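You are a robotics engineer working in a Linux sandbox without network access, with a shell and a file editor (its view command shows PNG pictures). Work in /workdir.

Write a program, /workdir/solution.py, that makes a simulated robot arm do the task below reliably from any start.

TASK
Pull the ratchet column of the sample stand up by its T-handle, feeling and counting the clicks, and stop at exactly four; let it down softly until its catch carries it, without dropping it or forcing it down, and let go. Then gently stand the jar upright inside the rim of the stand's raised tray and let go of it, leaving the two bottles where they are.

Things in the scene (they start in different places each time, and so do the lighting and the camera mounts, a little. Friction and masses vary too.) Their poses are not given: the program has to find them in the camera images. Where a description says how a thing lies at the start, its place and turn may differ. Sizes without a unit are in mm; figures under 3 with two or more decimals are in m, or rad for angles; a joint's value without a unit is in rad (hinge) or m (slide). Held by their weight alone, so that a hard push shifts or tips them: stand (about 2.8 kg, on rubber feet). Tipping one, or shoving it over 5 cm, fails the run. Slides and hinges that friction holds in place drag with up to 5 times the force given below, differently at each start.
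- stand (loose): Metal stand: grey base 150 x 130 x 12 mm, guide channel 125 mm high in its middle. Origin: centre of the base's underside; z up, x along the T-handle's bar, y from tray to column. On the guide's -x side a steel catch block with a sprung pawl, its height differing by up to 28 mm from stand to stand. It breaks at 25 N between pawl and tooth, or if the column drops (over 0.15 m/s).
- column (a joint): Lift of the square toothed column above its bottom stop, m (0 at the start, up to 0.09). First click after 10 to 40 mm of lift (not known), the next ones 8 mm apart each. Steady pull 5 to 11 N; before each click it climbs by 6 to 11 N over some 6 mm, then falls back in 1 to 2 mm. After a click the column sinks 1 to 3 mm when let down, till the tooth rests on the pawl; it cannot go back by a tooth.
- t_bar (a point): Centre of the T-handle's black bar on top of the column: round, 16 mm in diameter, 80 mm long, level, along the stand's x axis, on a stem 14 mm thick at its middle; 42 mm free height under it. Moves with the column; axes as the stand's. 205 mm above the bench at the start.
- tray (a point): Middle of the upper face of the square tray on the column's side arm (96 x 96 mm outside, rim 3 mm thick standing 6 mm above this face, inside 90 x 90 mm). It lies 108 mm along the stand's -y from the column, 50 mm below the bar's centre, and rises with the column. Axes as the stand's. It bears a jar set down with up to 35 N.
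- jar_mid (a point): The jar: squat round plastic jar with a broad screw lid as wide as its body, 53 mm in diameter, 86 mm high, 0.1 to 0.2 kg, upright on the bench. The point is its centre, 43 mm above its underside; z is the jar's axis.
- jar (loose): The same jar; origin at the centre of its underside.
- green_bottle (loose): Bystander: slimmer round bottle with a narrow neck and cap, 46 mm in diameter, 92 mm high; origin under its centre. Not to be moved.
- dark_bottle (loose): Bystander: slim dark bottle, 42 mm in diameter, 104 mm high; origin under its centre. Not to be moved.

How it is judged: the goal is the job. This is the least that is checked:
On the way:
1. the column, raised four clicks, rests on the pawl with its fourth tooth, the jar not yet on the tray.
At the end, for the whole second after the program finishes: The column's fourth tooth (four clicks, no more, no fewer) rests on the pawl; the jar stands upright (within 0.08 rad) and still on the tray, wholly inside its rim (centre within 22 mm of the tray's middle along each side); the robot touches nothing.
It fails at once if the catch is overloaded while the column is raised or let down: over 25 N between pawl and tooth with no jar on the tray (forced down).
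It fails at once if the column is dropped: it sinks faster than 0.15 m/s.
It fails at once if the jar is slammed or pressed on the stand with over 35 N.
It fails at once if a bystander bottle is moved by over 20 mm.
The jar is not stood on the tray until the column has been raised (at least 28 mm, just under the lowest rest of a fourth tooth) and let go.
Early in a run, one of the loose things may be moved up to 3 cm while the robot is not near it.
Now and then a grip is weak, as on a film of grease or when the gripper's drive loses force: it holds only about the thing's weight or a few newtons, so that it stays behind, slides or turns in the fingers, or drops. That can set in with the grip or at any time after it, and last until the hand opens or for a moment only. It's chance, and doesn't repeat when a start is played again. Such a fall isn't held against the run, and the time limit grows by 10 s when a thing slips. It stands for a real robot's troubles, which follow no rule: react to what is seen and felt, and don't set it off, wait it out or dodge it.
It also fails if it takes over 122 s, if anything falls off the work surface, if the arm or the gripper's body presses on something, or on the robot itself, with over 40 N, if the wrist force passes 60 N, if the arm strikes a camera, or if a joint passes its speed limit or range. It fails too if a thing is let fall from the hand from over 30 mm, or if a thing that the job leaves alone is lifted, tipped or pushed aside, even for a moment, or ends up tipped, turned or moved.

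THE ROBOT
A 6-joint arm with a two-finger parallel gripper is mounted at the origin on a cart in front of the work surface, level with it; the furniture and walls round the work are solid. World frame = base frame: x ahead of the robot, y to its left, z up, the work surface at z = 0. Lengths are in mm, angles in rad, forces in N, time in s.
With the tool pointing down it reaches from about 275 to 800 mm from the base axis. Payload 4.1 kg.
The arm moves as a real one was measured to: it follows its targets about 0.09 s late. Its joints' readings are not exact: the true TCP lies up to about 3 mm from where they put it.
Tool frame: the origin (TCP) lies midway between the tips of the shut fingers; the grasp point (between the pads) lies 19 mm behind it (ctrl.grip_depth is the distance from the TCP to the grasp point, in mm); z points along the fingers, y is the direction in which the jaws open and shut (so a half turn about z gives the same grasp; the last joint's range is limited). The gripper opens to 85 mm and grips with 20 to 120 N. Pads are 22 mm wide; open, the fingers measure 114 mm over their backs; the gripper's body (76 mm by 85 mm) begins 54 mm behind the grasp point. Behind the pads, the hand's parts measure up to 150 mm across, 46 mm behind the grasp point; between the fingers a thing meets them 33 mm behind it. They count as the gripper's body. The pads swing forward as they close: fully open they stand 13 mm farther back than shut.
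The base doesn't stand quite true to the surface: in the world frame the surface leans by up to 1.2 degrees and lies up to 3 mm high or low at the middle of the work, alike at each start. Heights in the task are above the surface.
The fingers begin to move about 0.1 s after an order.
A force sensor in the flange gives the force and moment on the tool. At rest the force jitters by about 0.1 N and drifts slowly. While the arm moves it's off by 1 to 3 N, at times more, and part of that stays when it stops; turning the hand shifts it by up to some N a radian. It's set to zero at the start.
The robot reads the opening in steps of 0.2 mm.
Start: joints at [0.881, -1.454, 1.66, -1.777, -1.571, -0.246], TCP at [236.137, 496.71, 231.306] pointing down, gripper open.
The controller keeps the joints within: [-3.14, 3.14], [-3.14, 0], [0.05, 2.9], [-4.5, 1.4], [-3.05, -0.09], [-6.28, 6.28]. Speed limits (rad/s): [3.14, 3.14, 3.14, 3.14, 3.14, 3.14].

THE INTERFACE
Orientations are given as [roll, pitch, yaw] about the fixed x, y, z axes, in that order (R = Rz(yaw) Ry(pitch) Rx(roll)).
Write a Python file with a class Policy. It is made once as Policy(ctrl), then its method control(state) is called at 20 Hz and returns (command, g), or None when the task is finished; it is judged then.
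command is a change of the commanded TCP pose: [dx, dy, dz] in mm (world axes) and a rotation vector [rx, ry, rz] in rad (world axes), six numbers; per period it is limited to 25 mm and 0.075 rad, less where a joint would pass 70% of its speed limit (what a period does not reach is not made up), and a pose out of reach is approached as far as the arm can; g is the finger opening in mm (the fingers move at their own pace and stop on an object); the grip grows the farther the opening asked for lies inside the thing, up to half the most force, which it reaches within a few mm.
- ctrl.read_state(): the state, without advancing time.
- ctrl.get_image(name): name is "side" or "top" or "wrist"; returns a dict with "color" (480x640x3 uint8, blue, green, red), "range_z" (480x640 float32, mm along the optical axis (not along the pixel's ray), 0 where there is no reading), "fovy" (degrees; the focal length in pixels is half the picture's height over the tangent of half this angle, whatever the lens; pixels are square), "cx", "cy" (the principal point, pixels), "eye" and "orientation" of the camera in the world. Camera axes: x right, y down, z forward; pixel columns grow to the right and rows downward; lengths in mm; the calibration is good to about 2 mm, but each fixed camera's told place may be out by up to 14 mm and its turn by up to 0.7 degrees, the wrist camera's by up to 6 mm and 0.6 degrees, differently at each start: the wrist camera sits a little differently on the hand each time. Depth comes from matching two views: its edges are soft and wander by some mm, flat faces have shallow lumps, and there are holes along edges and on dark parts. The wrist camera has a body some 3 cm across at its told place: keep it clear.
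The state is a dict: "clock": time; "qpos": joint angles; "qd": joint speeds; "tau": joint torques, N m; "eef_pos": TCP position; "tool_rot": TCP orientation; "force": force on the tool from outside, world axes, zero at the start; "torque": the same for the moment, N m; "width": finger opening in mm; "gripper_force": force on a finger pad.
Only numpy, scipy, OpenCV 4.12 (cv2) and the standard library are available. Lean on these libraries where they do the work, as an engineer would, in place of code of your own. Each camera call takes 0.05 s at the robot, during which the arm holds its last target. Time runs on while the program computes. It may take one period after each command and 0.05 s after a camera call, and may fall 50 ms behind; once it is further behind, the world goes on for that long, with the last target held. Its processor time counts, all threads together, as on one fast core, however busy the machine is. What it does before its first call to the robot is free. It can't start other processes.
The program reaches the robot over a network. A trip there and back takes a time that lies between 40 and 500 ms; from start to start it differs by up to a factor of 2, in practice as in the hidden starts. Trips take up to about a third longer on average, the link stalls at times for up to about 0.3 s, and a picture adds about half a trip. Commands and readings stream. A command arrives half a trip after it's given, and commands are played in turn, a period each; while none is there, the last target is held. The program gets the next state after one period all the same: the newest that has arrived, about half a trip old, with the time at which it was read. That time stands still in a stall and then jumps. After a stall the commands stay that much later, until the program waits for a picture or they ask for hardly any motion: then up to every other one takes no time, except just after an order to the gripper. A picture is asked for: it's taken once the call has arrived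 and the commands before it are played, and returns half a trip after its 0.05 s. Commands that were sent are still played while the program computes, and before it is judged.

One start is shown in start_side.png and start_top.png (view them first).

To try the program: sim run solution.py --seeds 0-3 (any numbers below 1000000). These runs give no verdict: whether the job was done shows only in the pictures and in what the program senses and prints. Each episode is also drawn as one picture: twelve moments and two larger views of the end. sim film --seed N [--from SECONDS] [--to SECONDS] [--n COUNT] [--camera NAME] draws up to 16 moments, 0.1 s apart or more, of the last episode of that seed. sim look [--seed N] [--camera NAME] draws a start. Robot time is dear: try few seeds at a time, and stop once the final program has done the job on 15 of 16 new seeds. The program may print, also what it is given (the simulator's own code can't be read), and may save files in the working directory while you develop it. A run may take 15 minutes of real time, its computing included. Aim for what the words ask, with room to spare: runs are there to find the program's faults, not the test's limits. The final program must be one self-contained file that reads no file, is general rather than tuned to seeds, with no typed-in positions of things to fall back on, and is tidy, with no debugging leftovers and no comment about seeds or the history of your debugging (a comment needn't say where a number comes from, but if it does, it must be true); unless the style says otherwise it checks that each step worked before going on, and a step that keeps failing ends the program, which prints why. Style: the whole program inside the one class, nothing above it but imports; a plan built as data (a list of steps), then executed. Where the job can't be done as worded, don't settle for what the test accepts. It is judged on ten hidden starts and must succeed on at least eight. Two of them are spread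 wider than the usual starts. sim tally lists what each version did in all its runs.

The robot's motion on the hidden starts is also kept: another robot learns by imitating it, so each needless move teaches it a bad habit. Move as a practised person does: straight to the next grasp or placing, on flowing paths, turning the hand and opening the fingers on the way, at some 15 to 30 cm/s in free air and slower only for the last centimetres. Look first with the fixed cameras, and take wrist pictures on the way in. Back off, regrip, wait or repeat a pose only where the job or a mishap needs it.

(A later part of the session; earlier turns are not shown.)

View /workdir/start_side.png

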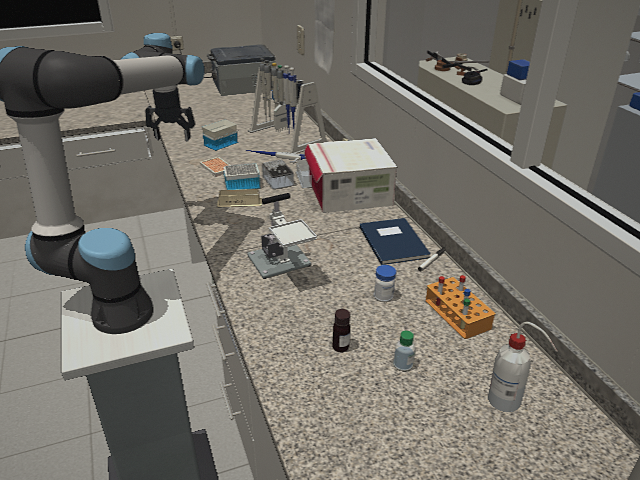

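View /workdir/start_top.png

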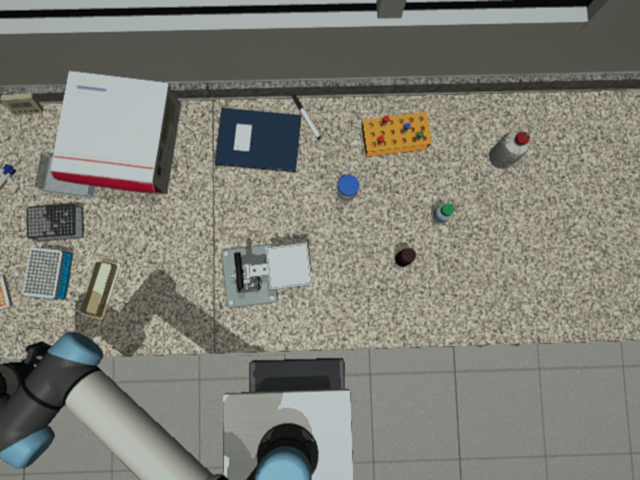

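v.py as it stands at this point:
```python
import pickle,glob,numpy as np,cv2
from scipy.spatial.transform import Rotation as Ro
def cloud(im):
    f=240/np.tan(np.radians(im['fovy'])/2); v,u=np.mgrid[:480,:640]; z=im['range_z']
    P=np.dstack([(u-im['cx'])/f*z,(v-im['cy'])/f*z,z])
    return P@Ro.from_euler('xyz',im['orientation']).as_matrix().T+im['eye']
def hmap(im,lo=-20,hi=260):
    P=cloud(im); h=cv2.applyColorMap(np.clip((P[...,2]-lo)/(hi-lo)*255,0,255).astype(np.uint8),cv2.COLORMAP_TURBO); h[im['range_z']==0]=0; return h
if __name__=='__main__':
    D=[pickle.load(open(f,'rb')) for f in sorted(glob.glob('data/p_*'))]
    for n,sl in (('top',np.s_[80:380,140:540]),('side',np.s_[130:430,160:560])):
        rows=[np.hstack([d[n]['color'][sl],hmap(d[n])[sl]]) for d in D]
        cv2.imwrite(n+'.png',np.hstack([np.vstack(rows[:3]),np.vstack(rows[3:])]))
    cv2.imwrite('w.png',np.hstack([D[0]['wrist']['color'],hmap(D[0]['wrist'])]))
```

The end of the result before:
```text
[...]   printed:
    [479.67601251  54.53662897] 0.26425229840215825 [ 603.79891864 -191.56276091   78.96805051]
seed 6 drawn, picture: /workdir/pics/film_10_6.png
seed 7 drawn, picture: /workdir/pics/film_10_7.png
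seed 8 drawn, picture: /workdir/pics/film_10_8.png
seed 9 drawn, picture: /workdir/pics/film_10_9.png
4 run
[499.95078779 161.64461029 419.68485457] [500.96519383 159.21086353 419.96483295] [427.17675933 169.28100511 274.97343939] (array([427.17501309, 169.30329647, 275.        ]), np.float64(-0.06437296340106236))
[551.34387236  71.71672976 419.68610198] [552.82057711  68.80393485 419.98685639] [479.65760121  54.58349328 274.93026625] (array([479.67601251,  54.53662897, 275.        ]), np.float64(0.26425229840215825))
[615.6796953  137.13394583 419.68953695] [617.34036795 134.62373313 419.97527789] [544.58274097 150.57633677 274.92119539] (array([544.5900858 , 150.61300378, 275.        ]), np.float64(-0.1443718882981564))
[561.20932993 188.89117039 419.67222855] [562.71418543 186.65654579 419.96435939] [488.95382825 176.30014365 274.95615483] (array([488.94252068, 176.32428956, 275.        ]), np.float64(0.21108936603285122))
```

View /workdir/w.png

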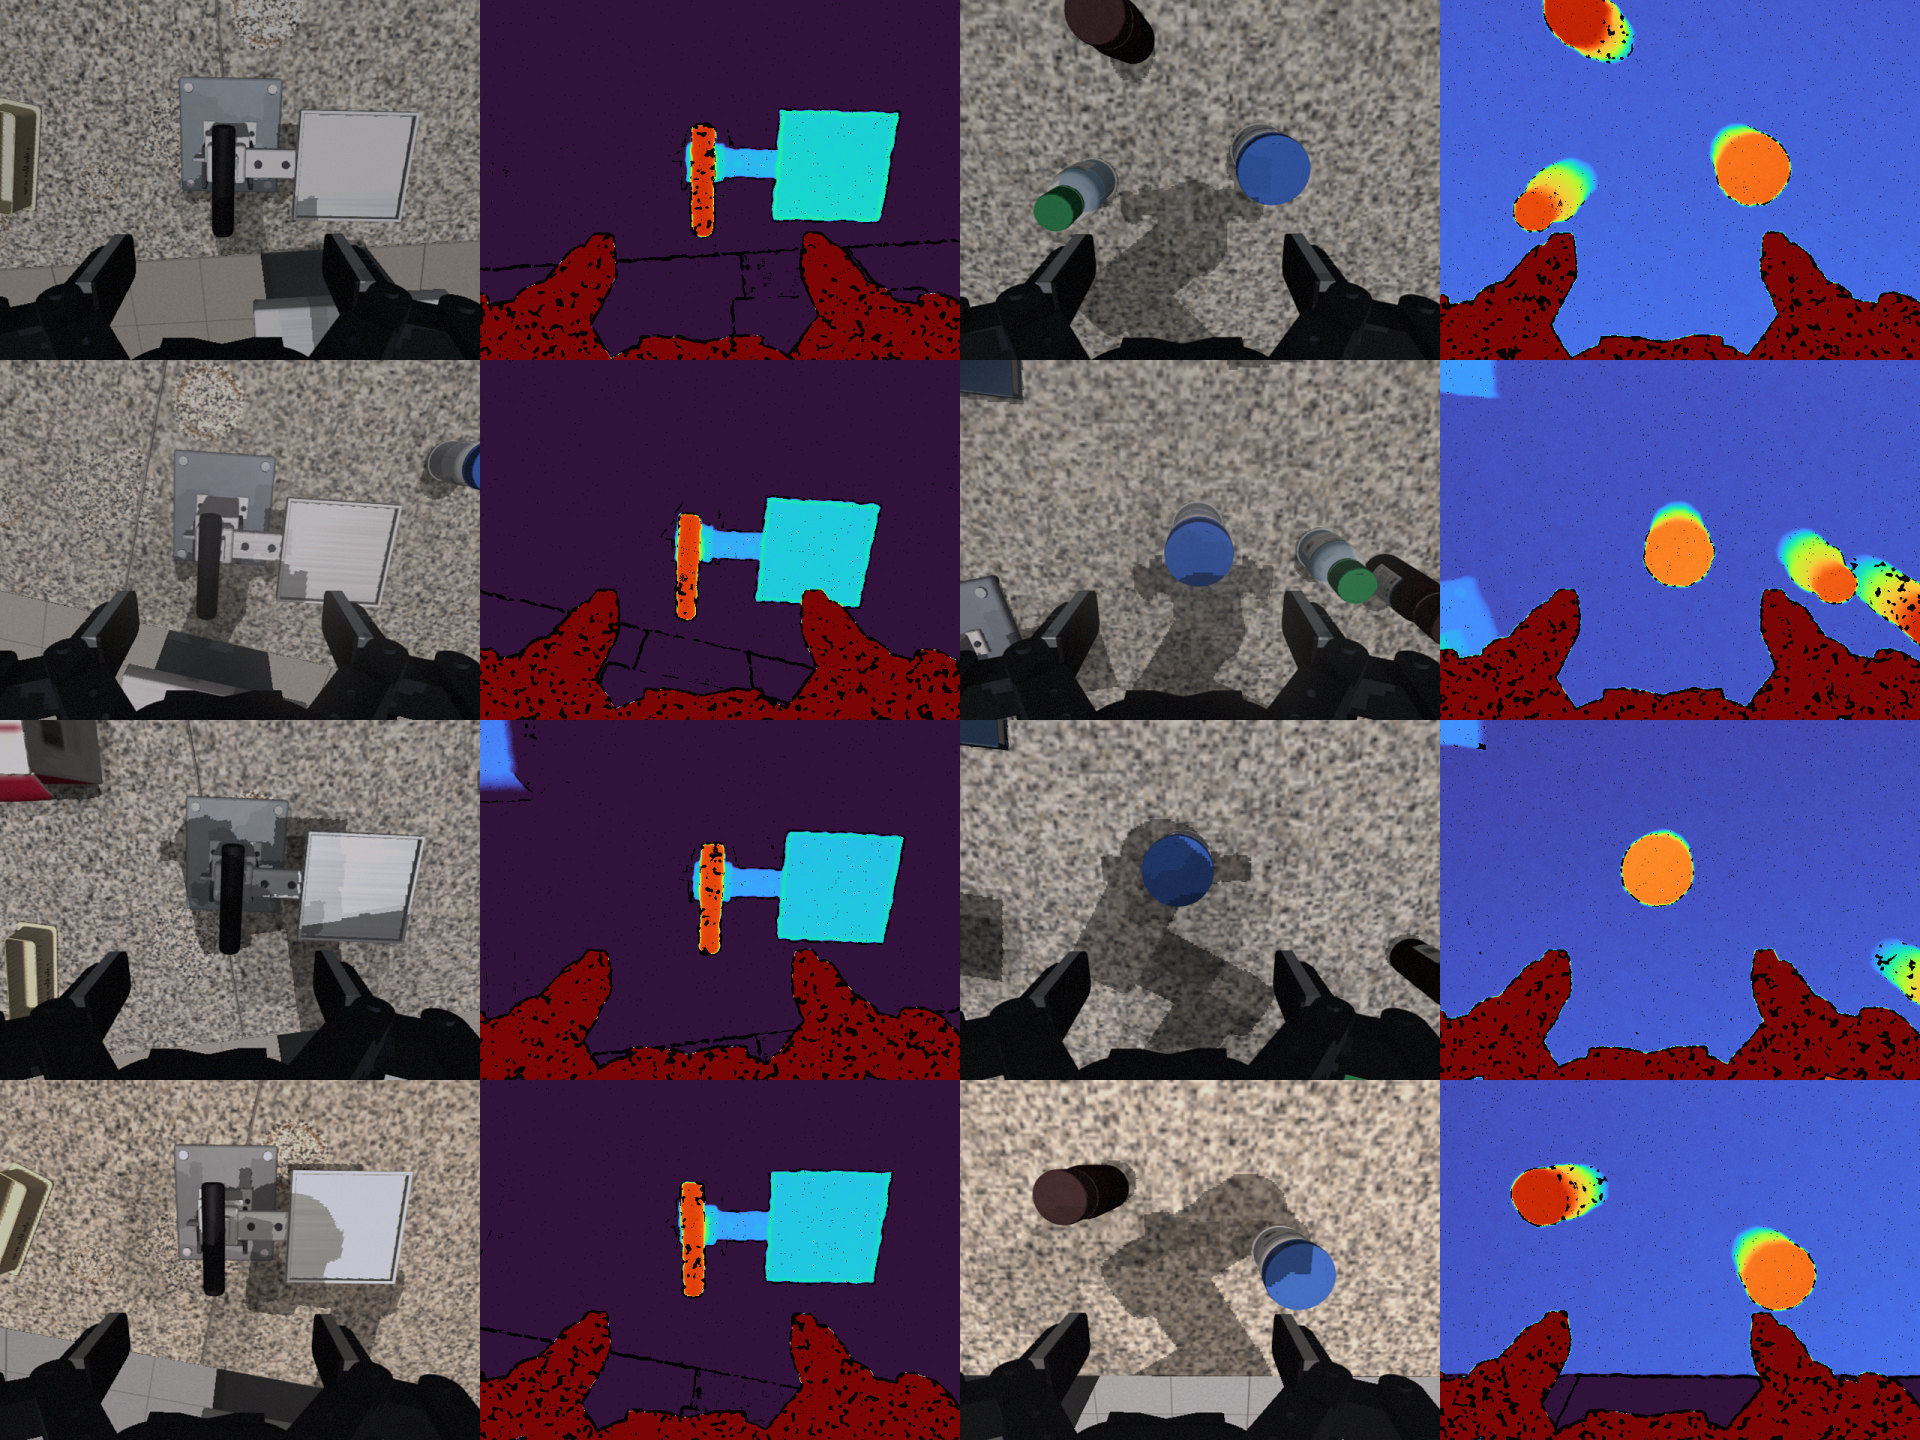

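```bash
cd /workdir; cat > c.py <<'E'
from v import *
np.set_printoptions(precision=2,suppress=True)
D=[pickle.load(open(f,'rb')) for f in sorted(glob.glob('data/p_*'))]
Q=[pickle.load(open(f,'rb')) for f in sorted(glob.glob('data/q_*'))]
L=[(d['wrist'],d['st']) for d in D]+[(d['bar2'],d['bar2_st']) for d in Q]
rows=[]
for w,st in L:
    R=Ro.from_euler('xyz',st['tool_rot']).as_matrix()
    print((w['eye']-st['eef_pos'])@R,(Ro.from_matrix(R).inv()*Ro.from_euler('xyz',w['orientation'])).as_euler('xyz')*100)
    T=(cloud(w)-st['eef_pos'])@R; z=w['range_z']; far=cv2.dilate((z>190).astype(np.uint8),np.ones((5,5)))>0
    ok=(z>0)&~far
    im=np.full((240,1200,3),255,np.uint8)
    for j,s in enumerate((-1,1)):
        p=T[ok&(T[...,1]*s>25)&(T[...,2]>-55)]
        col=cv2.applyColorMap(np.clip((p[:,2]+55)*5,0,255).astype(np.uint8)[:,None],cv2.COLORMAP_JET)[:,0]
        for k,(a,b) in enumerate((((abs(p[:,1])-30)*4,(25-p[:,0])*4),((p[:,2]+60)*4,(25-p[:,0])*4))):
            im[np.clip(b,0,239).astype(int),np.clip(a,0,299).astype(int)+300*(2*j+k)]=col
        cv2.line(im,(600*j+50,0),(600*j+50,239),(0,0,0)); cv2.line(im,(600*j+300+188,0),(600*j+488,239),(0,0,0))
    cv2.line(im,(0,56),(1199,56),(0,0,0))
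    rows.append(im)
cv2.imwrite('w.png',np.vstack(rows[:5]))
E
python3 c.py
```

View /workdir/w.png

```text
[  74.29    5.33 -144.97] [-29.29  -0.05 157.1 ]
[  74.3     5.34 -144.98] [-29.29  -0.05 157.1 ]
[  74.31    5.31 -144.97] [-29.29  -0.05 157.1 ]
[  74.3     5.36 -145.  ] [-29.28  -0.05 157.1 ]
[  74.3     5.34 -144.98] [-29.29  -0.05 157.1 ]
[  74.3     5.35 -144.97] [-29.29  -0.05 157.11]
[  74.3     5.34 -144.97] [-29.29  -0.05 157.1 ]
[  74.31    5.34 -144.97] [-29.29  -0.05 157.1 ]
[  74.3     5.36 -144.98] [-29.29  -0.05 157.1 ]
[  74.3     5.34 -144.98] [-29.29  -0.05 157.1 ]
```

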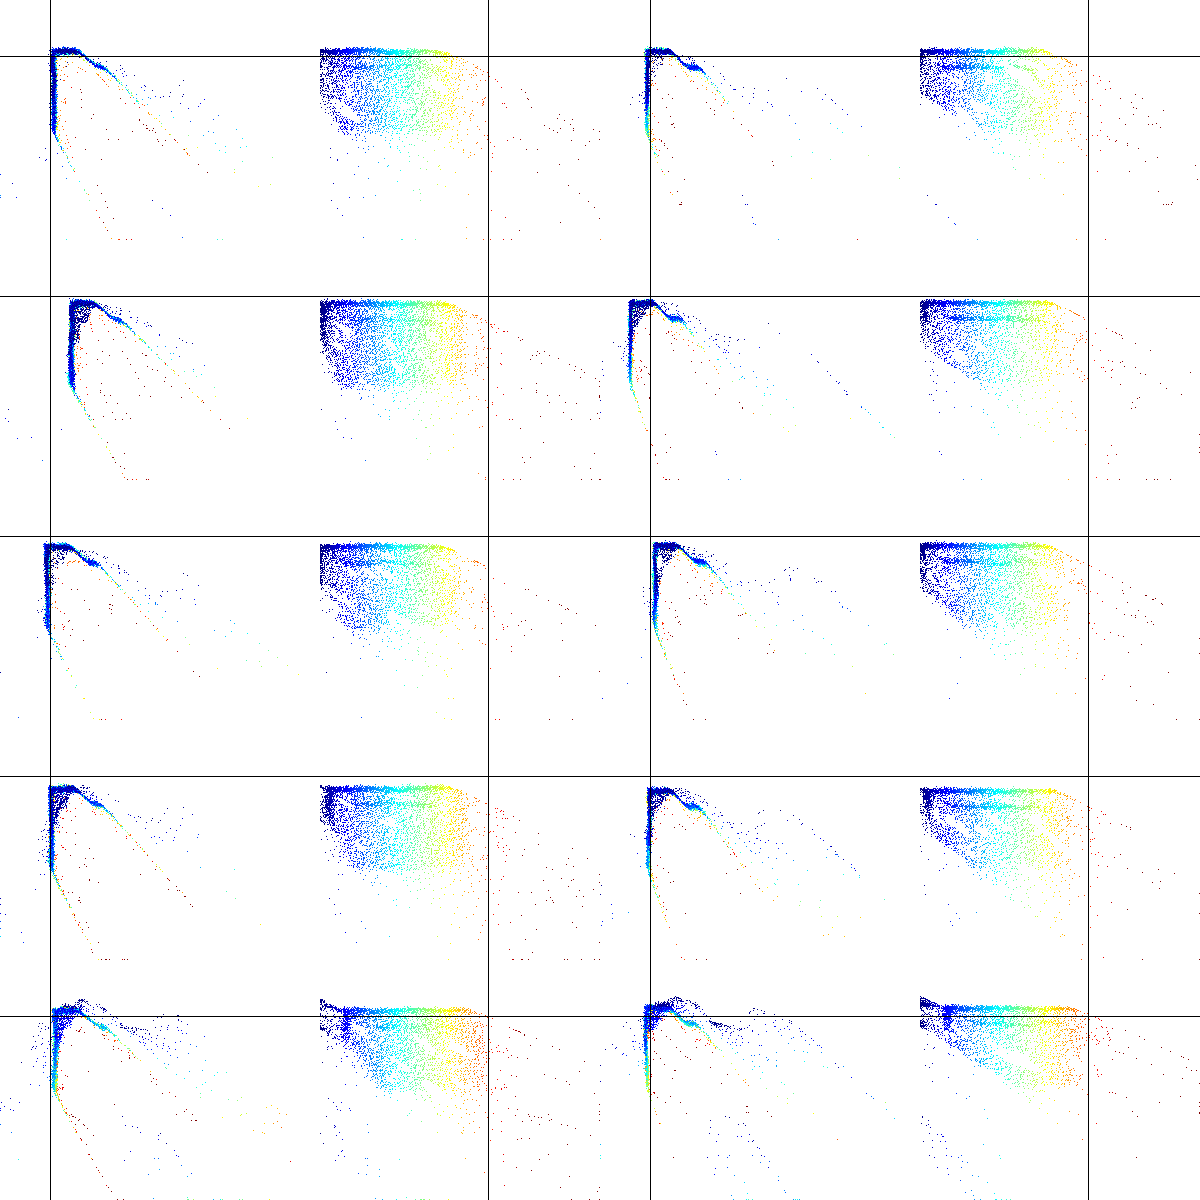

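```bash
cd /workdir; cat > c.py <<'E'
from v import *
from scipy import ndimage, optimize
np.set_printoptions(precision=2,suppress=True,linewidth=200)
D=[pickle.load(open(f,'rb')) for f in sorted(glob.glob('data/p_*'))]
Q=[pickle.load(open(f,'rb')) for f in sorted(glob.glob('data/q_*'))]
def plane(P,ok):
    p=P[ok&(abs(P[...,2])<30)][::11]; k=np.ones(len(p),bool); A=np.c_[p[:,:2]-[500,0],np.ones(len(p))]
    for t in(10,5,3,3):
        c=np.linalg.lstsq(A[k],p[k,2],rcond=None)[0]; k=abs(p[:,2]-A@c)<t
    return c
def cal(w,st):
    R=Ro.from_euler('xyz',st['tool_rot']).as_matrix()
    T=(cloud(w)-st['eef_pos'])@R; z=w['range_z']; T=T[(z>0)&(z<200)]
    out=[]
    for s in(-1,1):
        p=T[(T[:,2]>-45)&(T[:,2]<0)&(abs(T[:,1]*s-45)<15)]
        b=p[p[:,2]<-28]; fx=np.percentile(b[:,0],85)
        iy=np.median(b[(b[:,0]<fx-6)&(b[:,0]>fx-18)&(b[:,1]*s<np.median(b[:,1]*s)+2),1])
        f=p[(abs((p[:,1]-iy)*s-4)<2.5)]
        fx=np.median(f[f[:,2]<-28,0]); tz=np.percentile(f[abs(f[:,0]-fx)<1.5,2],99)
        out.append([fx,iy,tz])
    return np.array(out)
for w,st in [(d['wrist'],d['st']) for d in D]+[(d[k],d[k+'_st']) for d in Q for k in('bar2',)]:
    o=cal(w,st); print(o.ravel(),o.mean(0),np.diff(o[:,1]),plane(cloud(w),w['range_z']>0)*[57,57,1])
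for d in Q:
  for k in('bar','bar2'):
    w=d[k];P=cloud(w);ok=w['range_z']>0;c=plane(P,ok);H=P[...,2]-(P[...,:2]-[500,0])@c[:2]-c[2]
    m=ok&(abs(H-208)<10); m=ndimage.binary_closing(m,iterations=3); m=ndimage.binary_opening(m,iterations=4)&ok&(abs(H-208)<10)
    p=P[m]; r=cv2.minAreaRect(p[:,:2].astype(np.float32)); top=np.percentile(H[m],75)
    y0=d['bar_cmd'][1]; c0=np.array(r[0]); 
    def res(a):
        return np.hypot((p[:,:2]-c0)@[-np.sin(a[1]),np.cos(a[1])]-a[0],H[m]-a[2])-8
    a=optimize.least_squares(res,[0,y0,204],loss='soft_l1',f_scale=.5).x
    m2=ok&(abs(H-158)<8); m2=ndimage.binary_closing(m2,iterations=2); m2=ndimage.binary_opening(m2,np.ones((75,75)))&ok
    t=cv2.minAreaRect(P[m2][:,:2].astype(np.float32)); dd=c0-t[0]
    print(np.r_[r[0],r[1],r[2]],top.round(1),a*[1,57.3,1],'tray',np.r_[t[0],t[1],t[2]],np.median(H[m2]).round(1),np.hypot(*dd).round(1),np.degrees(np.arctan2(dd[1],dd[0])).round(1)-90)
E
python3 c.py
```

```text
[ 12.22 -43.6  -23.34  12.09  41.79 -22.73] [ 12.15  -0.91 -23.04] [85.38] [-0.89  0.02  0.58]
[  9.03 -47.95 -21.45   9.23  37.52 -20.89] [  9.13  -5.21 -21.17] [85.47] [-0.77 -0.02 -1.23]
[  8.33 -41.99 -22.4    8.47  43.78 -21.83] [  8.4    0.9  -22.11] [85.77] [-1.06  0.17 -3.22]
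[  7.74 -42.95 -20.2    7.17  42.22 -19.81] [  7.45  -0.37 -20.01] [85.17] [-0.35 -0.05  2.08]
[ 12.31 -43.8  -16.33  12.83  41.57 -15.68] [ 12.57  -1.11 -16.  ] [85.37] [-0.8  -0.07 -6.03]
[ 15.77 -42.61 -17.16  15.3   43.16 -17.46] [ 15.53   0.28 -17.31] [85.78] [-0.55  0.05 -4.73]
[ 11.27 -41.78 -23.74  11.38  43.36 -22.02] [ 11.32   0.79 -22.88] [85.14] [-0.61  0.21  2.56]
[ 11.57 -41.21 -21.63  11.6   43.7  -21.58] [ 11.59   1.25 -21.61] [84.92] [-0.07 -0.02  2.63]
[ 11.13 -45.42 -21.18  11.68  39.7  -21.1 ] [ 11.4   -2.86 -21.14] [85.13] [-0.79 -0.05  1.75]
[ 10.5  -45.82 -20.59   9.9   39.34 -20.22] [ 10.2   -3.24 -20.4 ] [85.17] [-0.49 -0.3   2.42]
[430.16 177.33  16.47  84.33  85.51] 213.5 [ -0.32  -4.44 205.71] tray [421.68  66.42 101.47  99.03  86.31] 156.0 111.2 -4.400000000000006
[430.57 177.5   16.41  83.59  85.83] 213.6 [ -0.46  -4.28 205.73] tray [422.16  66.95 101.91  96.74  85.08] 155.9 110.9 -4.400000000000006
[456.7   70.08  86.46  16.15  10.41] 212.6 [ -0.59  11.28 204.78] tray [488.46 -36.    82.54  98.28  15.34] 155.3 110.7 16.700000000000003
[457.46  70.09  85.27  15.97  11.11] 212.7 [ -0.57  11.38 204.85] tray [488.46 -35.34  82.54  96.7   15.04] 155.3 109.9 16.400000000000006
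[547.58 152.47  16.4   84.01  79.79] 213.0 [ -0.07 -10.13 205.17] tray [528.5   43.67 101.43  96.53  82.38] 155.6 110.5 -10.0
[546.74 152.31  16.21  84.85  80.2 ] 213.0 [  0.12 -10.13 205.21] tray [528.57  43.65 101.79  95.93  81.28] 155.6 110.2 -9.5
[502.85 195.16  83.58  15.9   12.38] 212.9 [ -0.48  12.14 205.03] tray [525.52  87.11  96.75 100.39  12.73] 155.4 110.4 11.900000000000006
[502.82 195.41  84.08  16.56  11.  ] 212.9 [ -0.78  12.13 205.07] tray [526.25  87.45  95.9   99.85  12.81] 155.4 110.5 12.200000000000003
```

```bash
cd /workdir; cat base.py > probe.py; cat >> probe.py <<'E'
    def execute(s):
        import pickle,time
        from scipy import optimize
        w=s.ctrl.get_image('wrist'); st=s.state; R=s.rot.as_matrix()
        T=(s.cloud(w)-st['eef_pos'])@R; z=w['range_z']; T=T[(z>0)&(z<200)]; out=[]
        for sg in(-1,1):
            p=T[(T[:,2]>-45)&(T[:,2]<0)&(abs(T[:,1]*sg-45)<15)]
            b=p[p[:,2]<-28]; fx=np.percentile(b[:,0],85)
            iy=np.median(b[(b[:,0]<fx-6)&(b[:,0]>fx-18)&(b[:,1]*sg<np.median(b[:,1]*sg)+2),1])
            f=p[(abs((p[:,1]-iy)*sg-4)<2.5)]
            fx=np.median(f[f[:,2]<-28,0]); tz=np.percentile(f[abs(f[:,0]-fx)<1.5,2],99)
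            out.append([fx,iy,tz])
        off=np.mean(out,0)-[11,0,-20.6]
        d={'top':s.ctrl.get_image('top')}
        bar,yaw,jar=s.coarse(d['top']); print(bar,yaw,jar,off)
        yield from s.move([*bar,270],yaw)
        w=d['bar']=s.ctrl.get_image('wrist')
        P=s.cloud(w)-s.rot.apply(off); ok=w['range_z']>0; H=P[...,2]
        m=ok&(abs(H-208)<13); m=ndimage.binary_closing(m,iterations=3); m=ndimage.binary_opening(m,iterations=4)&ok&(abs(H-208)<13)
        p=P[m][::4]; c0=np.array(cv2.minAreaRect(p[:,:2].astype(np.float32))[0])
        a=optimize.least_squares(lambda a:np.hypot((p[:,:2]-c0)@[-np.sin(a[1]),np.cos(a[1])]-a[0],p[:,2]-a[2])-8,[0,yaw,204],loss='soft_l1',f_scale=.5).x
        c=c0+a[0]*np.array([-np.sin(a[1]),np.cos(a[1])]); print(c,a)
        log=[]
        def rec(ph):
            t=s.state; log.append([ph,t['clock'],*t['eef_pos'],*t['force'],t['width'],t['gripper_force'],*s.pos,*t['torque']])
        s.opening=32
        for x in s.move([*c,a[2]-20],a[1],1): rec(0); yield x
        for i in range(8): rec(0); yield s.command()
        for i in range(24):
            s.opening=max(8,s.opening-2); rec(1); yield s.command()
        d['grip']=s.ctrl.get_image('wrist')
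        up=np.array([0.011,0,1])
        for i in range(120): rec(2); yield s.command(s.pos+up*.5)
        for i in range(20): rec(3); yield s.command()
        d['up']=s.ctrl.get_image('wrist')
        for i in range(200):
            rec(4)
            if s.state['force'][2]>5: break
            yield s.command(s.pos-up*.06)
        for i in range(20): rec(5); yield s.command()
        s.opening=50
        for i in range(20): rec(6); yield s.command()
        d['log']=np.array(log); d['yaw']=a[1]
        pickle.dump(d,open('/workdir/data/r_%d.pkl'%time.time_ns(),'wb'))
E
sim run probe.py --seeds 10-13
python3 -c "import matplotlib; print(matplotlib.__version__)"
```

```text
seed 10: ran (21.42 s, 0.11 s of it while the program computed)
  peaks (forces smoothed over 0.04 s; joint_speed as a share of its limit): {'wrist_N': 18.22, 'joint_speed': 0.32}
  printed:
    [486.21159015 -10.40186004] -0.1988754218536566 [ 561.4195547  -250.7530789    77.15447703] [-2.97681468 -4.83605156  3.4262032 ]
    [492.64876842 -12.01362705] [-5.21028784e-02 -2.38990038e-01  2.06133723e+02]
seed 11: ran (23.37 s, 0.12 s of it while the program computed)
  peaks (forces smoothed over 0.04 s; joint_speed as a share of its limit): {'wrist_N': 19.95, 'joint_speed': 0.28}
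  printed:
    [569.00035552  36.46234804] -0.2878166964673281 [ 459.43825608 -347.19383729   78.34478274] [-4.31780728  0.25731946  2.2642534 ]
    [596.57992678  17.03100214] [  0.55065887  -0.33199311 204.35535916]
seed 12: ran (24.92 s, 0.13 s of it while the program computed)
  peaks (forces smoothed over 0.04 s; joint_speed as a share of its limit): {'wrist_N': 18.17, 'joint_speed': 0.16}
  printed:
    [438.22056317 234.56700517] -0.18297663696069022 [ 652.68572822 -206.56086864   72.8114892 ] [ 2.82598298 -1.3947435  -3.35188706]
    [459.47630717 235.74522087] [ -0.3585634   -0.21828209 206.28038162]
seed 13: ran (23.87 s, 0.12 s of it while the program computed)
  peaks (forces smoothed over 0.04 s; joint_speed as a share of its limit): {'wrist_N': 18.66, 'joint_speed': 0.2}
  printed:
    [468.25464306 175.83413339] -0.15985562979024026 [ 498.20971344 -229.10205633   84.87759705] [ 0.37390743  1.74820005 -1.66676421]
    [456.02652166 168.89188928] [ 1.36091786e-01 -1.61496868e-01  2.06479465e+02]
seed 10 drawn, picture: /workdir/pics/film_14_10.png
seed 11 drawn, picture: /workdir/pics/film_14_11.png
seed 12 drawn, picture: /workdir/pics/film_14_12.png
seed 13 drawn, picture: /workdir/pics/film_14_13.png
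4 run
Traceback (most recent call last):
  File "<string>", line 1, in <module>
    import matplotlib; print(matplotlib.__version__)
    ^^^^^^^^^^^^^^^^^
ModuleNotFoundError: No module named 'matplotlib'
```

```bash
cd /workdir; cat > pl.py <<'E'
import numpy as np,cv2
def plot(series,W=900,H=300,title='',ylim=None,xs=5,ys=5):
    im=np.full((H,W,3),255,np.uint8)
    X=np.concatenate([s[0] for s in series]);Y=np.concatenate([s[1] for s in series])
    x0,x1=X.min(),X.max()+1e-6;y0,y1=ylim or (Y.min()-1,Y.max()+1)
    fx=lambda x:(30+(np.asarray(x)-x0)/(x1-x0)*(W-40)).astype(int); fy=lambda y:(H-15-(np.asarray(y)-y0)/(y1-y0)*(H-25)).astype(int)
    for x in np.arange(np.ceil(x0/xs)*xs,x1,xs): cv2.line(im,(int(fx(x)),0),(int(fx(x)),H),(225,)*3); cv2.putText(im,'%g'%x,(int(fx(x)),H-3),0,.35,(0,0,0))
    for y in np.arange(np.ceil(y0/ys)*ys,y1,ys): cv2.line(im,(0,int(fy(y))),(W,int(fy(y))),(225,)*3); cv2.putText(im,'%g'%y,(0,int(fy(y))),0,.35,(0,0,0))
    for (x,y),c in zip(series,[(255,0,0),(0,150,0),(0,0,255),(200,0,200),(0,150,200),(0,0,0)]):
        p=np.c_[fx(x),fy(y)].astype(np.int32); cv2.polylines(im,[p],False,c,1,cv2.LINE_AA)
        for q in p: cv2.circle(im,tuple(map(int,q)),1,c,-1)
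    cv2.putText(im,title,(40,12),0,.45,(0,0,0)); return im
E
cat > d.py <<'E'
from v import *; from pl import plot
Q=[pickle.load(open(f,'rb')) for f in sorted(glob.glob('data/r_*'))]
rows=[]
for d in Q:
    L=d['log']; m=L[:,0]>=2; t=L[:,1]; z=L[:,4]-L[m][0,4]; k=(L[:,0]>=3)&(L[:,0]<6)
    rows.append(np.hstack([plot([(t,-L[:,7]),(t,L[:,5]),(t,L[:,6]),(t,L[:,9]/5),(t,L[:,8]/5)],800,xs=1),plot([(z[m],-L[m,7])],750),plot([(z[k],-L[k,7]),(L[k,12]-L[m][0,4],-L[k,7])],350,xs=1)]))
    print(np.round(np.diff(t),2).tolist()[40:160]); print(L[L[:,0]==2][::20,8:10].T)
cv2.imwrite('w.png',np.vstack(rows))
cv2.imwrite('w2.png',np.vstack([np.hstack([d['grip']['color'],d['up']['color'],hmap(d['up'],180,300)]) for d in Q[:2]]))
E
python3 d.py
```

View /workdir/w.png

View /workdir/w2.png

View /workdir/pics/film_14_10.png

```text
[0.02, 0.0, 0.0, 0.18, 0.05, 0.04, 0.03, 0.08, 0.04, 0.05, 0.06, 0.03, 0.68, 0.04, 0.05, 0.06, 0.01, 0.08, 0.06, 0.06, 0.02, 0.08, 0.05, 0.05, 0.04, 0.05, 0.06, 0.03, 0.06, 0.06, 0.05, 0.04, 0.06, 0.03, 0.07, 0.04, 0.04, 0.07, 0.05, 0.05, 0.04, 0.03, 0.08, 0.04, 0.04, 0.04, 0.07, 0.05, 0.05, 0.04, 0.05, 0.06, 0.05, 0.05, 0.05, 0.05, 0.04, 0.06, 0.05, 0.05, 0.04, 0.05, 0.05, 0.03, 0.08, 0.05, 0.05, 0.04, 0.06, 0.05, 0.05, 0.05, 0.02, 0.08, 0.03, 0.07, 0.06, 0.04, 0.06, 0.05, 0.03, 0.03, 0.08, 0.05, 0.05, 0.04, 0.04, 0.07, 0.05, 0.03, 0.05, 0.07, 0.05, 0.05, 0.03, 0.07, 0.05, 0.03, 0.03, 0.08, 0.04, 0.05, 0.04, 0.07, 0.04, 0.05, 0.04, 0.06, 0.04, 0.07, 0.05, 0.04, 0.03, 0.08, 0.03, 0.06, 0.06, 0.05, 0.05, 0.05]
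[[14.11       13.94       13.94       13.94       13.94       13.94      ]
 [58.38427484 58.49833846 58.50146055 58.53546023 59.34843957 58.68440151]]
[0.06, 0.06, 0.05, 0.06, 0.04, 0.05, 0.05, 0.06, 0.04, 0.06, 0.05, 0.05, 0.55, 0.04, 0.05, 0.06, 0.05, 0.04, 0.04, 0.05, 0.05, 0.06, 0.06, 0.04, 0.06, 0.03, 0.07, 0.02, 0.07, 0.04, 0.07, 0.05, 0.04, 0.04, 0.06, 0.04, 0.05, 0.07, 0.03, 0.06, 0.04, 0.06, 0.06, 0.05, 0.05, 0.03, 0.05, 0.07, 0.04, 0.05, 0.04, 0.06, 0.05, 0.05, 0.06, 0.04, 0.06, 0.04, 0.05, 0.05, 0.05, 0.06, 0.04, 0.06, 0.04, 0.05, 0.05, 0.06, 0.04, 0.06, 0.04, 0.06, 0.02, 0.06, 0.07, 0.05, 0.04, 0.06, 0.05, 0.04, 0.07, 0.04, 0.03, 0.07, 0.04, 0.05, 0.06, 0.04, 0.06, 0.03, 0.07, 0.04, 0.05, 0.02, 0.06, 0.07, 0.04, 0.03, 0.06, 0.07, 0.05, 0.05, 0.03, 0.07, 0.03, 0.06, 0.06, 0.04, 0.03, 0.08, 0.02, 0.07, 0.05, 0.05, 0.06, 0.04, 0.04, 0.06, 0.06, 0.04]
[[14.11       13.94       13.94       13.94       13.94       13.94      ]
 [58.37313294 58.49737465 58.51585329 58.59973133 58.58262956 58.56753588]]
[0.04, 0.07, 0.04, 0.05, 0.05, 0.06, 0.04, 0.05, 0.02, 0.06, 0.07, 0.05, 0.57, 0.04, 0.06, 0.05, 0.06, 0.05, 0.04, 0.05, 0.05, 0.06, 0.04, 0.04, 0.07, 0.02, 0.08, 0.02, 0.07, 0.06, 0.05, 0.05, 0.04, 0.06, 0.05, 0.03, 0.08, 0.05, 0.03, 0.05, 0.06, 0.02, 0.08, 0.04, 0.04, 0.04, 0.04, 0.08, 0.06, 0.05, 0.03, 0.05, 0.07, 0.05, 0.03, 0.06, 0.05, 0.05, 0.05, 0.05, 0.05, 0.04, 0.06, 0.05, 0.04, 0.06, 0.06, 0.03, 0.07, 0.04, 0.04, 0.07, 0.03, 0.04, 0.07, 0.05, 0.04, 0.06, 0.05, 0.05, 0.05, 0.06, 0.03, 0.07, 0.04, 0.06, 0.05, 0.03, 0.06, 0.04, 0.06, 0.04, 0.06, 0.05, 0.06, 0.04, 0.03, 0.07, 0.04, 0.07, 0.04, 0.05, 0.06, 0.05, 0.03, 0.06, 0.05, 0.05, 0.05, 0.03, 0.07, 0.04, 0.03, 0.07, 0.03, 0.07, 0.04, 0.04, 0.07, 0.05]
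[[14.11       14.11       14.11       14.11       14.11       14.11      ]
 [58.38084519 58.5029608  58.53993058 59.38521087 58.64805222 58.61797571]]
[0.05, 0.03, 0.06, 0.05, 0.05, 0.04, 0.06, 0.06, 0.04, 0.05, 0.05, 0.05, 0.39, 0.08, 0.04, 0.05, 0.05, 0.05, 0.05, 0.05, 0.05, 0.05, 0.04, 0.07, 0.04, 0.04, 0.02, 0.0, 0.0, 0.18, 0.05, 0.05, 0.05, 0.05, 0.04, 0.07, 0.04, 0.05, 0.06, 0.04, 0.06, 0.03, 0.06, 0.05, 0.05, 0.05, 0.05, 0.03, 0.07, 0.05, 0.06, 0.04, 0.05, 0.03, 0.07, 0.03, 0.07, 0.04, 0.05, 0.05, 0.04, 0.06, 0.04, 0.07, 0.04, 0.06, 0.04, 0.05, 0.06, 0.05, 0.04, 0.03, 0.07, 0.05, 0.06, 0.03, 0.06, 0.05, 0.05, 0.04, 0.06, 0.05, 0.05, 0.06, 0.04, 0.05, 0.05, 0.04, 0.06, 0.04, 0.06, 0.06, 0.04, 0.05, 0.05, 0.05, 0.05, 0.05, 0.05, 0.05, 0.06, 0.04, 0.05, 0.05, 0.05, 0.05, 0.06, 0.04, 0.05, 0.06, 0.04, 0.05, 0.05, 0.05, 0.05, 0.05, 0.05, 0.05, 0.05, 0.05]
[[14.11       13.94       13.94       13.94       13.94       13.94      ]
 [58.39605153 58.51379156 59.1214335  58.62897456 58.60064328 58.58736098]]
```

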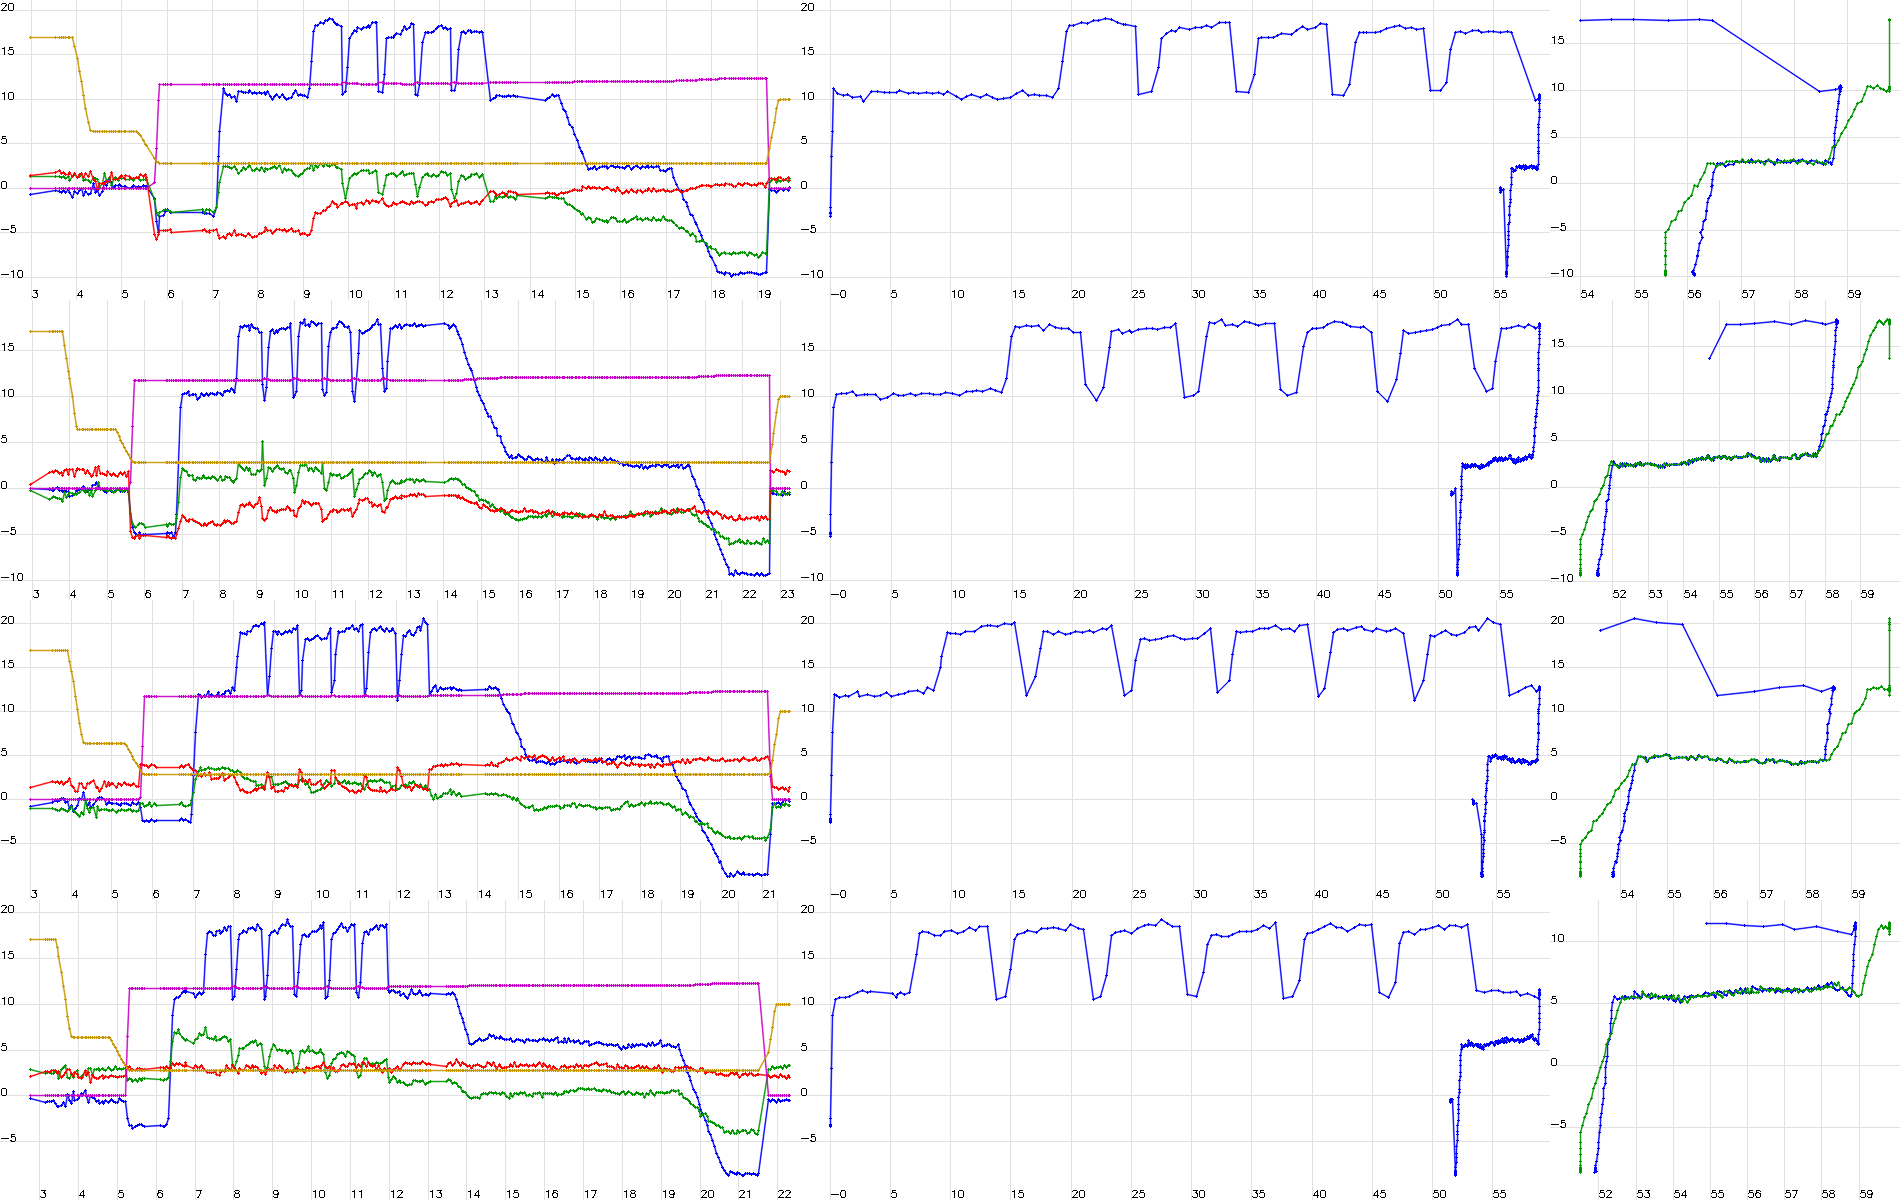

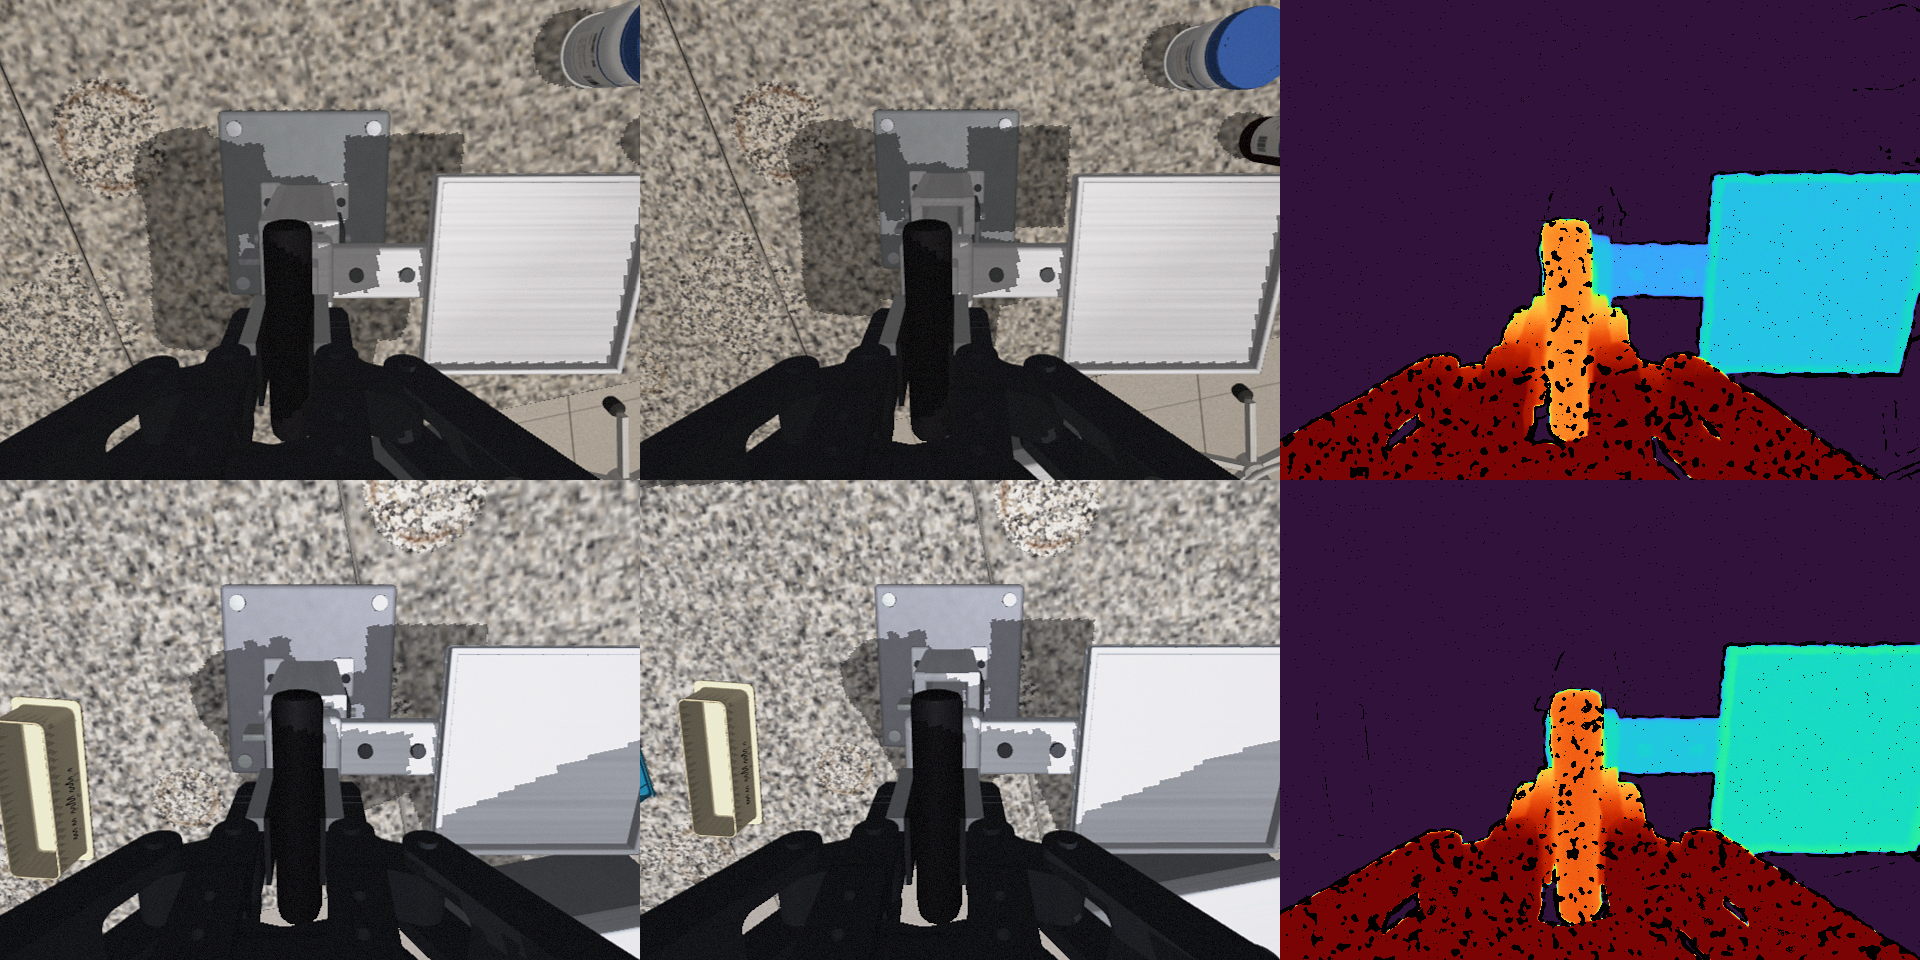

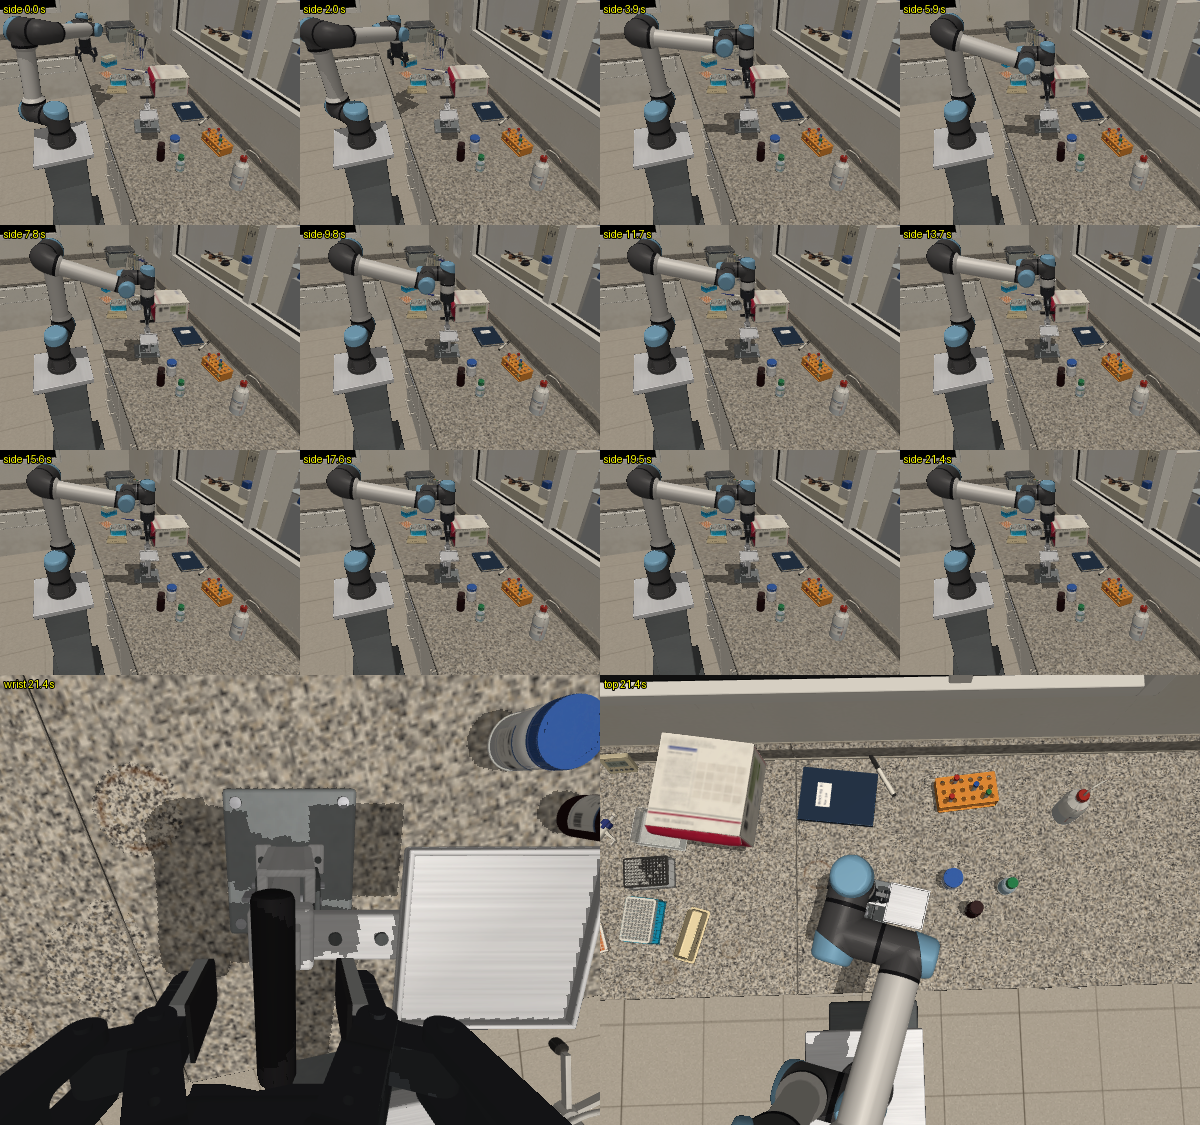

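```bash
cd /workdir; cat > e.py <<'E'
from v import *
np.set_printoptions(precision=2,suppress=True,linewidth=200)
Q=[pickle.load(open(f,'rb')) for f in sorted(glob.glob('data/r_*'))]
for d in Q:
    L=d['log']; c=L[L[:,0]==1][-1,2:4]; y=d['yaw']; t=c+108*np.array([np.sin(y),-np.cos(y)])
    o=[]
    for k in('bar','grip','up'):
        P=cloud(d[k]); m=(d[k]['range_z']>0)&(np.linalg.norm(P[...,:2]-t,axis=2)<32)&(P[...,2]>130); o.append(np.median(P[m,2]))
    print(np.array(o),o[2]-o[1],L[L[:,0]==3][-1,4]-L[L[:,0]==2][0,4])
    k=L[:,0]==3; print(np.polyfit(-L[L[:,0]>=3,7],L[L[:,0]>=3,12]-L[L[:,0]>=3,4],1), L[L[:,0]==6][-1,10:13]-L[L[:,0]==6][-1,2:5])
d=Q[0]['top'];P=cloud(d)
hsv=cv2.cvtColor(d['color'],cv2.COLOR_BGR2HSV)
m=(P[...,2]>120)&(P[...,1]<-400)&(P[...,0]<830)&(P[...,0]>300)&(d['range_z']>0);print(P[m].min(0),P[m].max(0))
for f in sorted(glob.glob('data/[pqr]_*')):
    d=pickle.load(open(f,'rb'));
    for k in('top','jar'):
        if k in d:
            P=cloud(d[k]);hsv=cv2.cvtColor(d[k]['color'],cv2.COLOR_BGR2HSV);m=(abs(P[...,2]-80)<25)&(abs(hsv[...,0].astype(int)-110)<20)&(hsv[...,1]>70)&(abs(P[...,1]+300)<300)&(P[...,0]<700)&(P[...,0]>300)
            print(k,m.sum(),np.percentile(hsv[m],[10,50,90],axis=0).T.ravel())
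E
python3 e.py
```

```text
[152.66 152.78 211.51] 58.73865771379781 58.85676906597871
[ 0.12 -0.01] [-0.01  0.   -0.02]
[159.71 159.59 217.7 ] 58.11532208635833 58.337856129383255
[ 0.09 -0.12] [-0.02 -0.   -0.01]
[153.53 153.67 212.12] 58.45130711396894 58.60485123662434
[ 0.12 -0.22] [-0.    0.02 -0.  ]
[159.06 159.09 217.86] 58.760969254729304 58.887077349579954
[ 0.08 -0.04] [-0.02 -0.   -0.02]
[ 704.55 -599.41  120.53] [ 757.33 -541.27  175.5 ]
top 344 [110.  110.  110.  162.3 178.  182.  145.  159.  161. ]
top 320 [109.  109.  110.  160.8 174.  177.  132.9 149.  150. ]
top 350 [109.  109.  110.  164.9 175.  179.  150.  159.  160. ]
top 356 [109.  109.  110.  146.  176.  180.  145.5 161.  163. ]
top 351 [109. 109. 110. 173. 180. 183. 168. 177. 179.]
top 275 [109. 109. 110. 175. 178. 180. 155. 166. 167.]
top 348 [111.  111.  111.  141.7 159.5 162.  133.  148.  149. ]
jar 7812 [110. 110. 111. 168. 176. 181.  93. 150. 155.]
top 304 [109.  109.  110.  173.3 180.  182.  152.3 164.  165. ]
jar 6693 [110. 111. 112. 138. 158. 164.  86. 141. 153.]
top 321 [109. 110. 110. 174. 182. 186. 124. 146. 147.]
jar 7130 [109. 111. 112. 163. 174. 187.  80.  87. 102.]
top 384 [109.  109.  110.7 142.  174.  177.  148.3 167.  168. ]
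jar 7060 [110. 110. 111. 157. 163. 169.  94. 189. 195.]
top 293 [110. 110. 110. 163. 167. 170. 157. 165. 166.]
top 272 [109. 110. 110. 176. 180. 183. 150. 166. 167.]
top 337 [109.  110.  110.  171.6 177.  181.  152.4 161.  163. ]
top 361 [110. 110. 111. 146. 160. 163. 144. 157. 159.]
```

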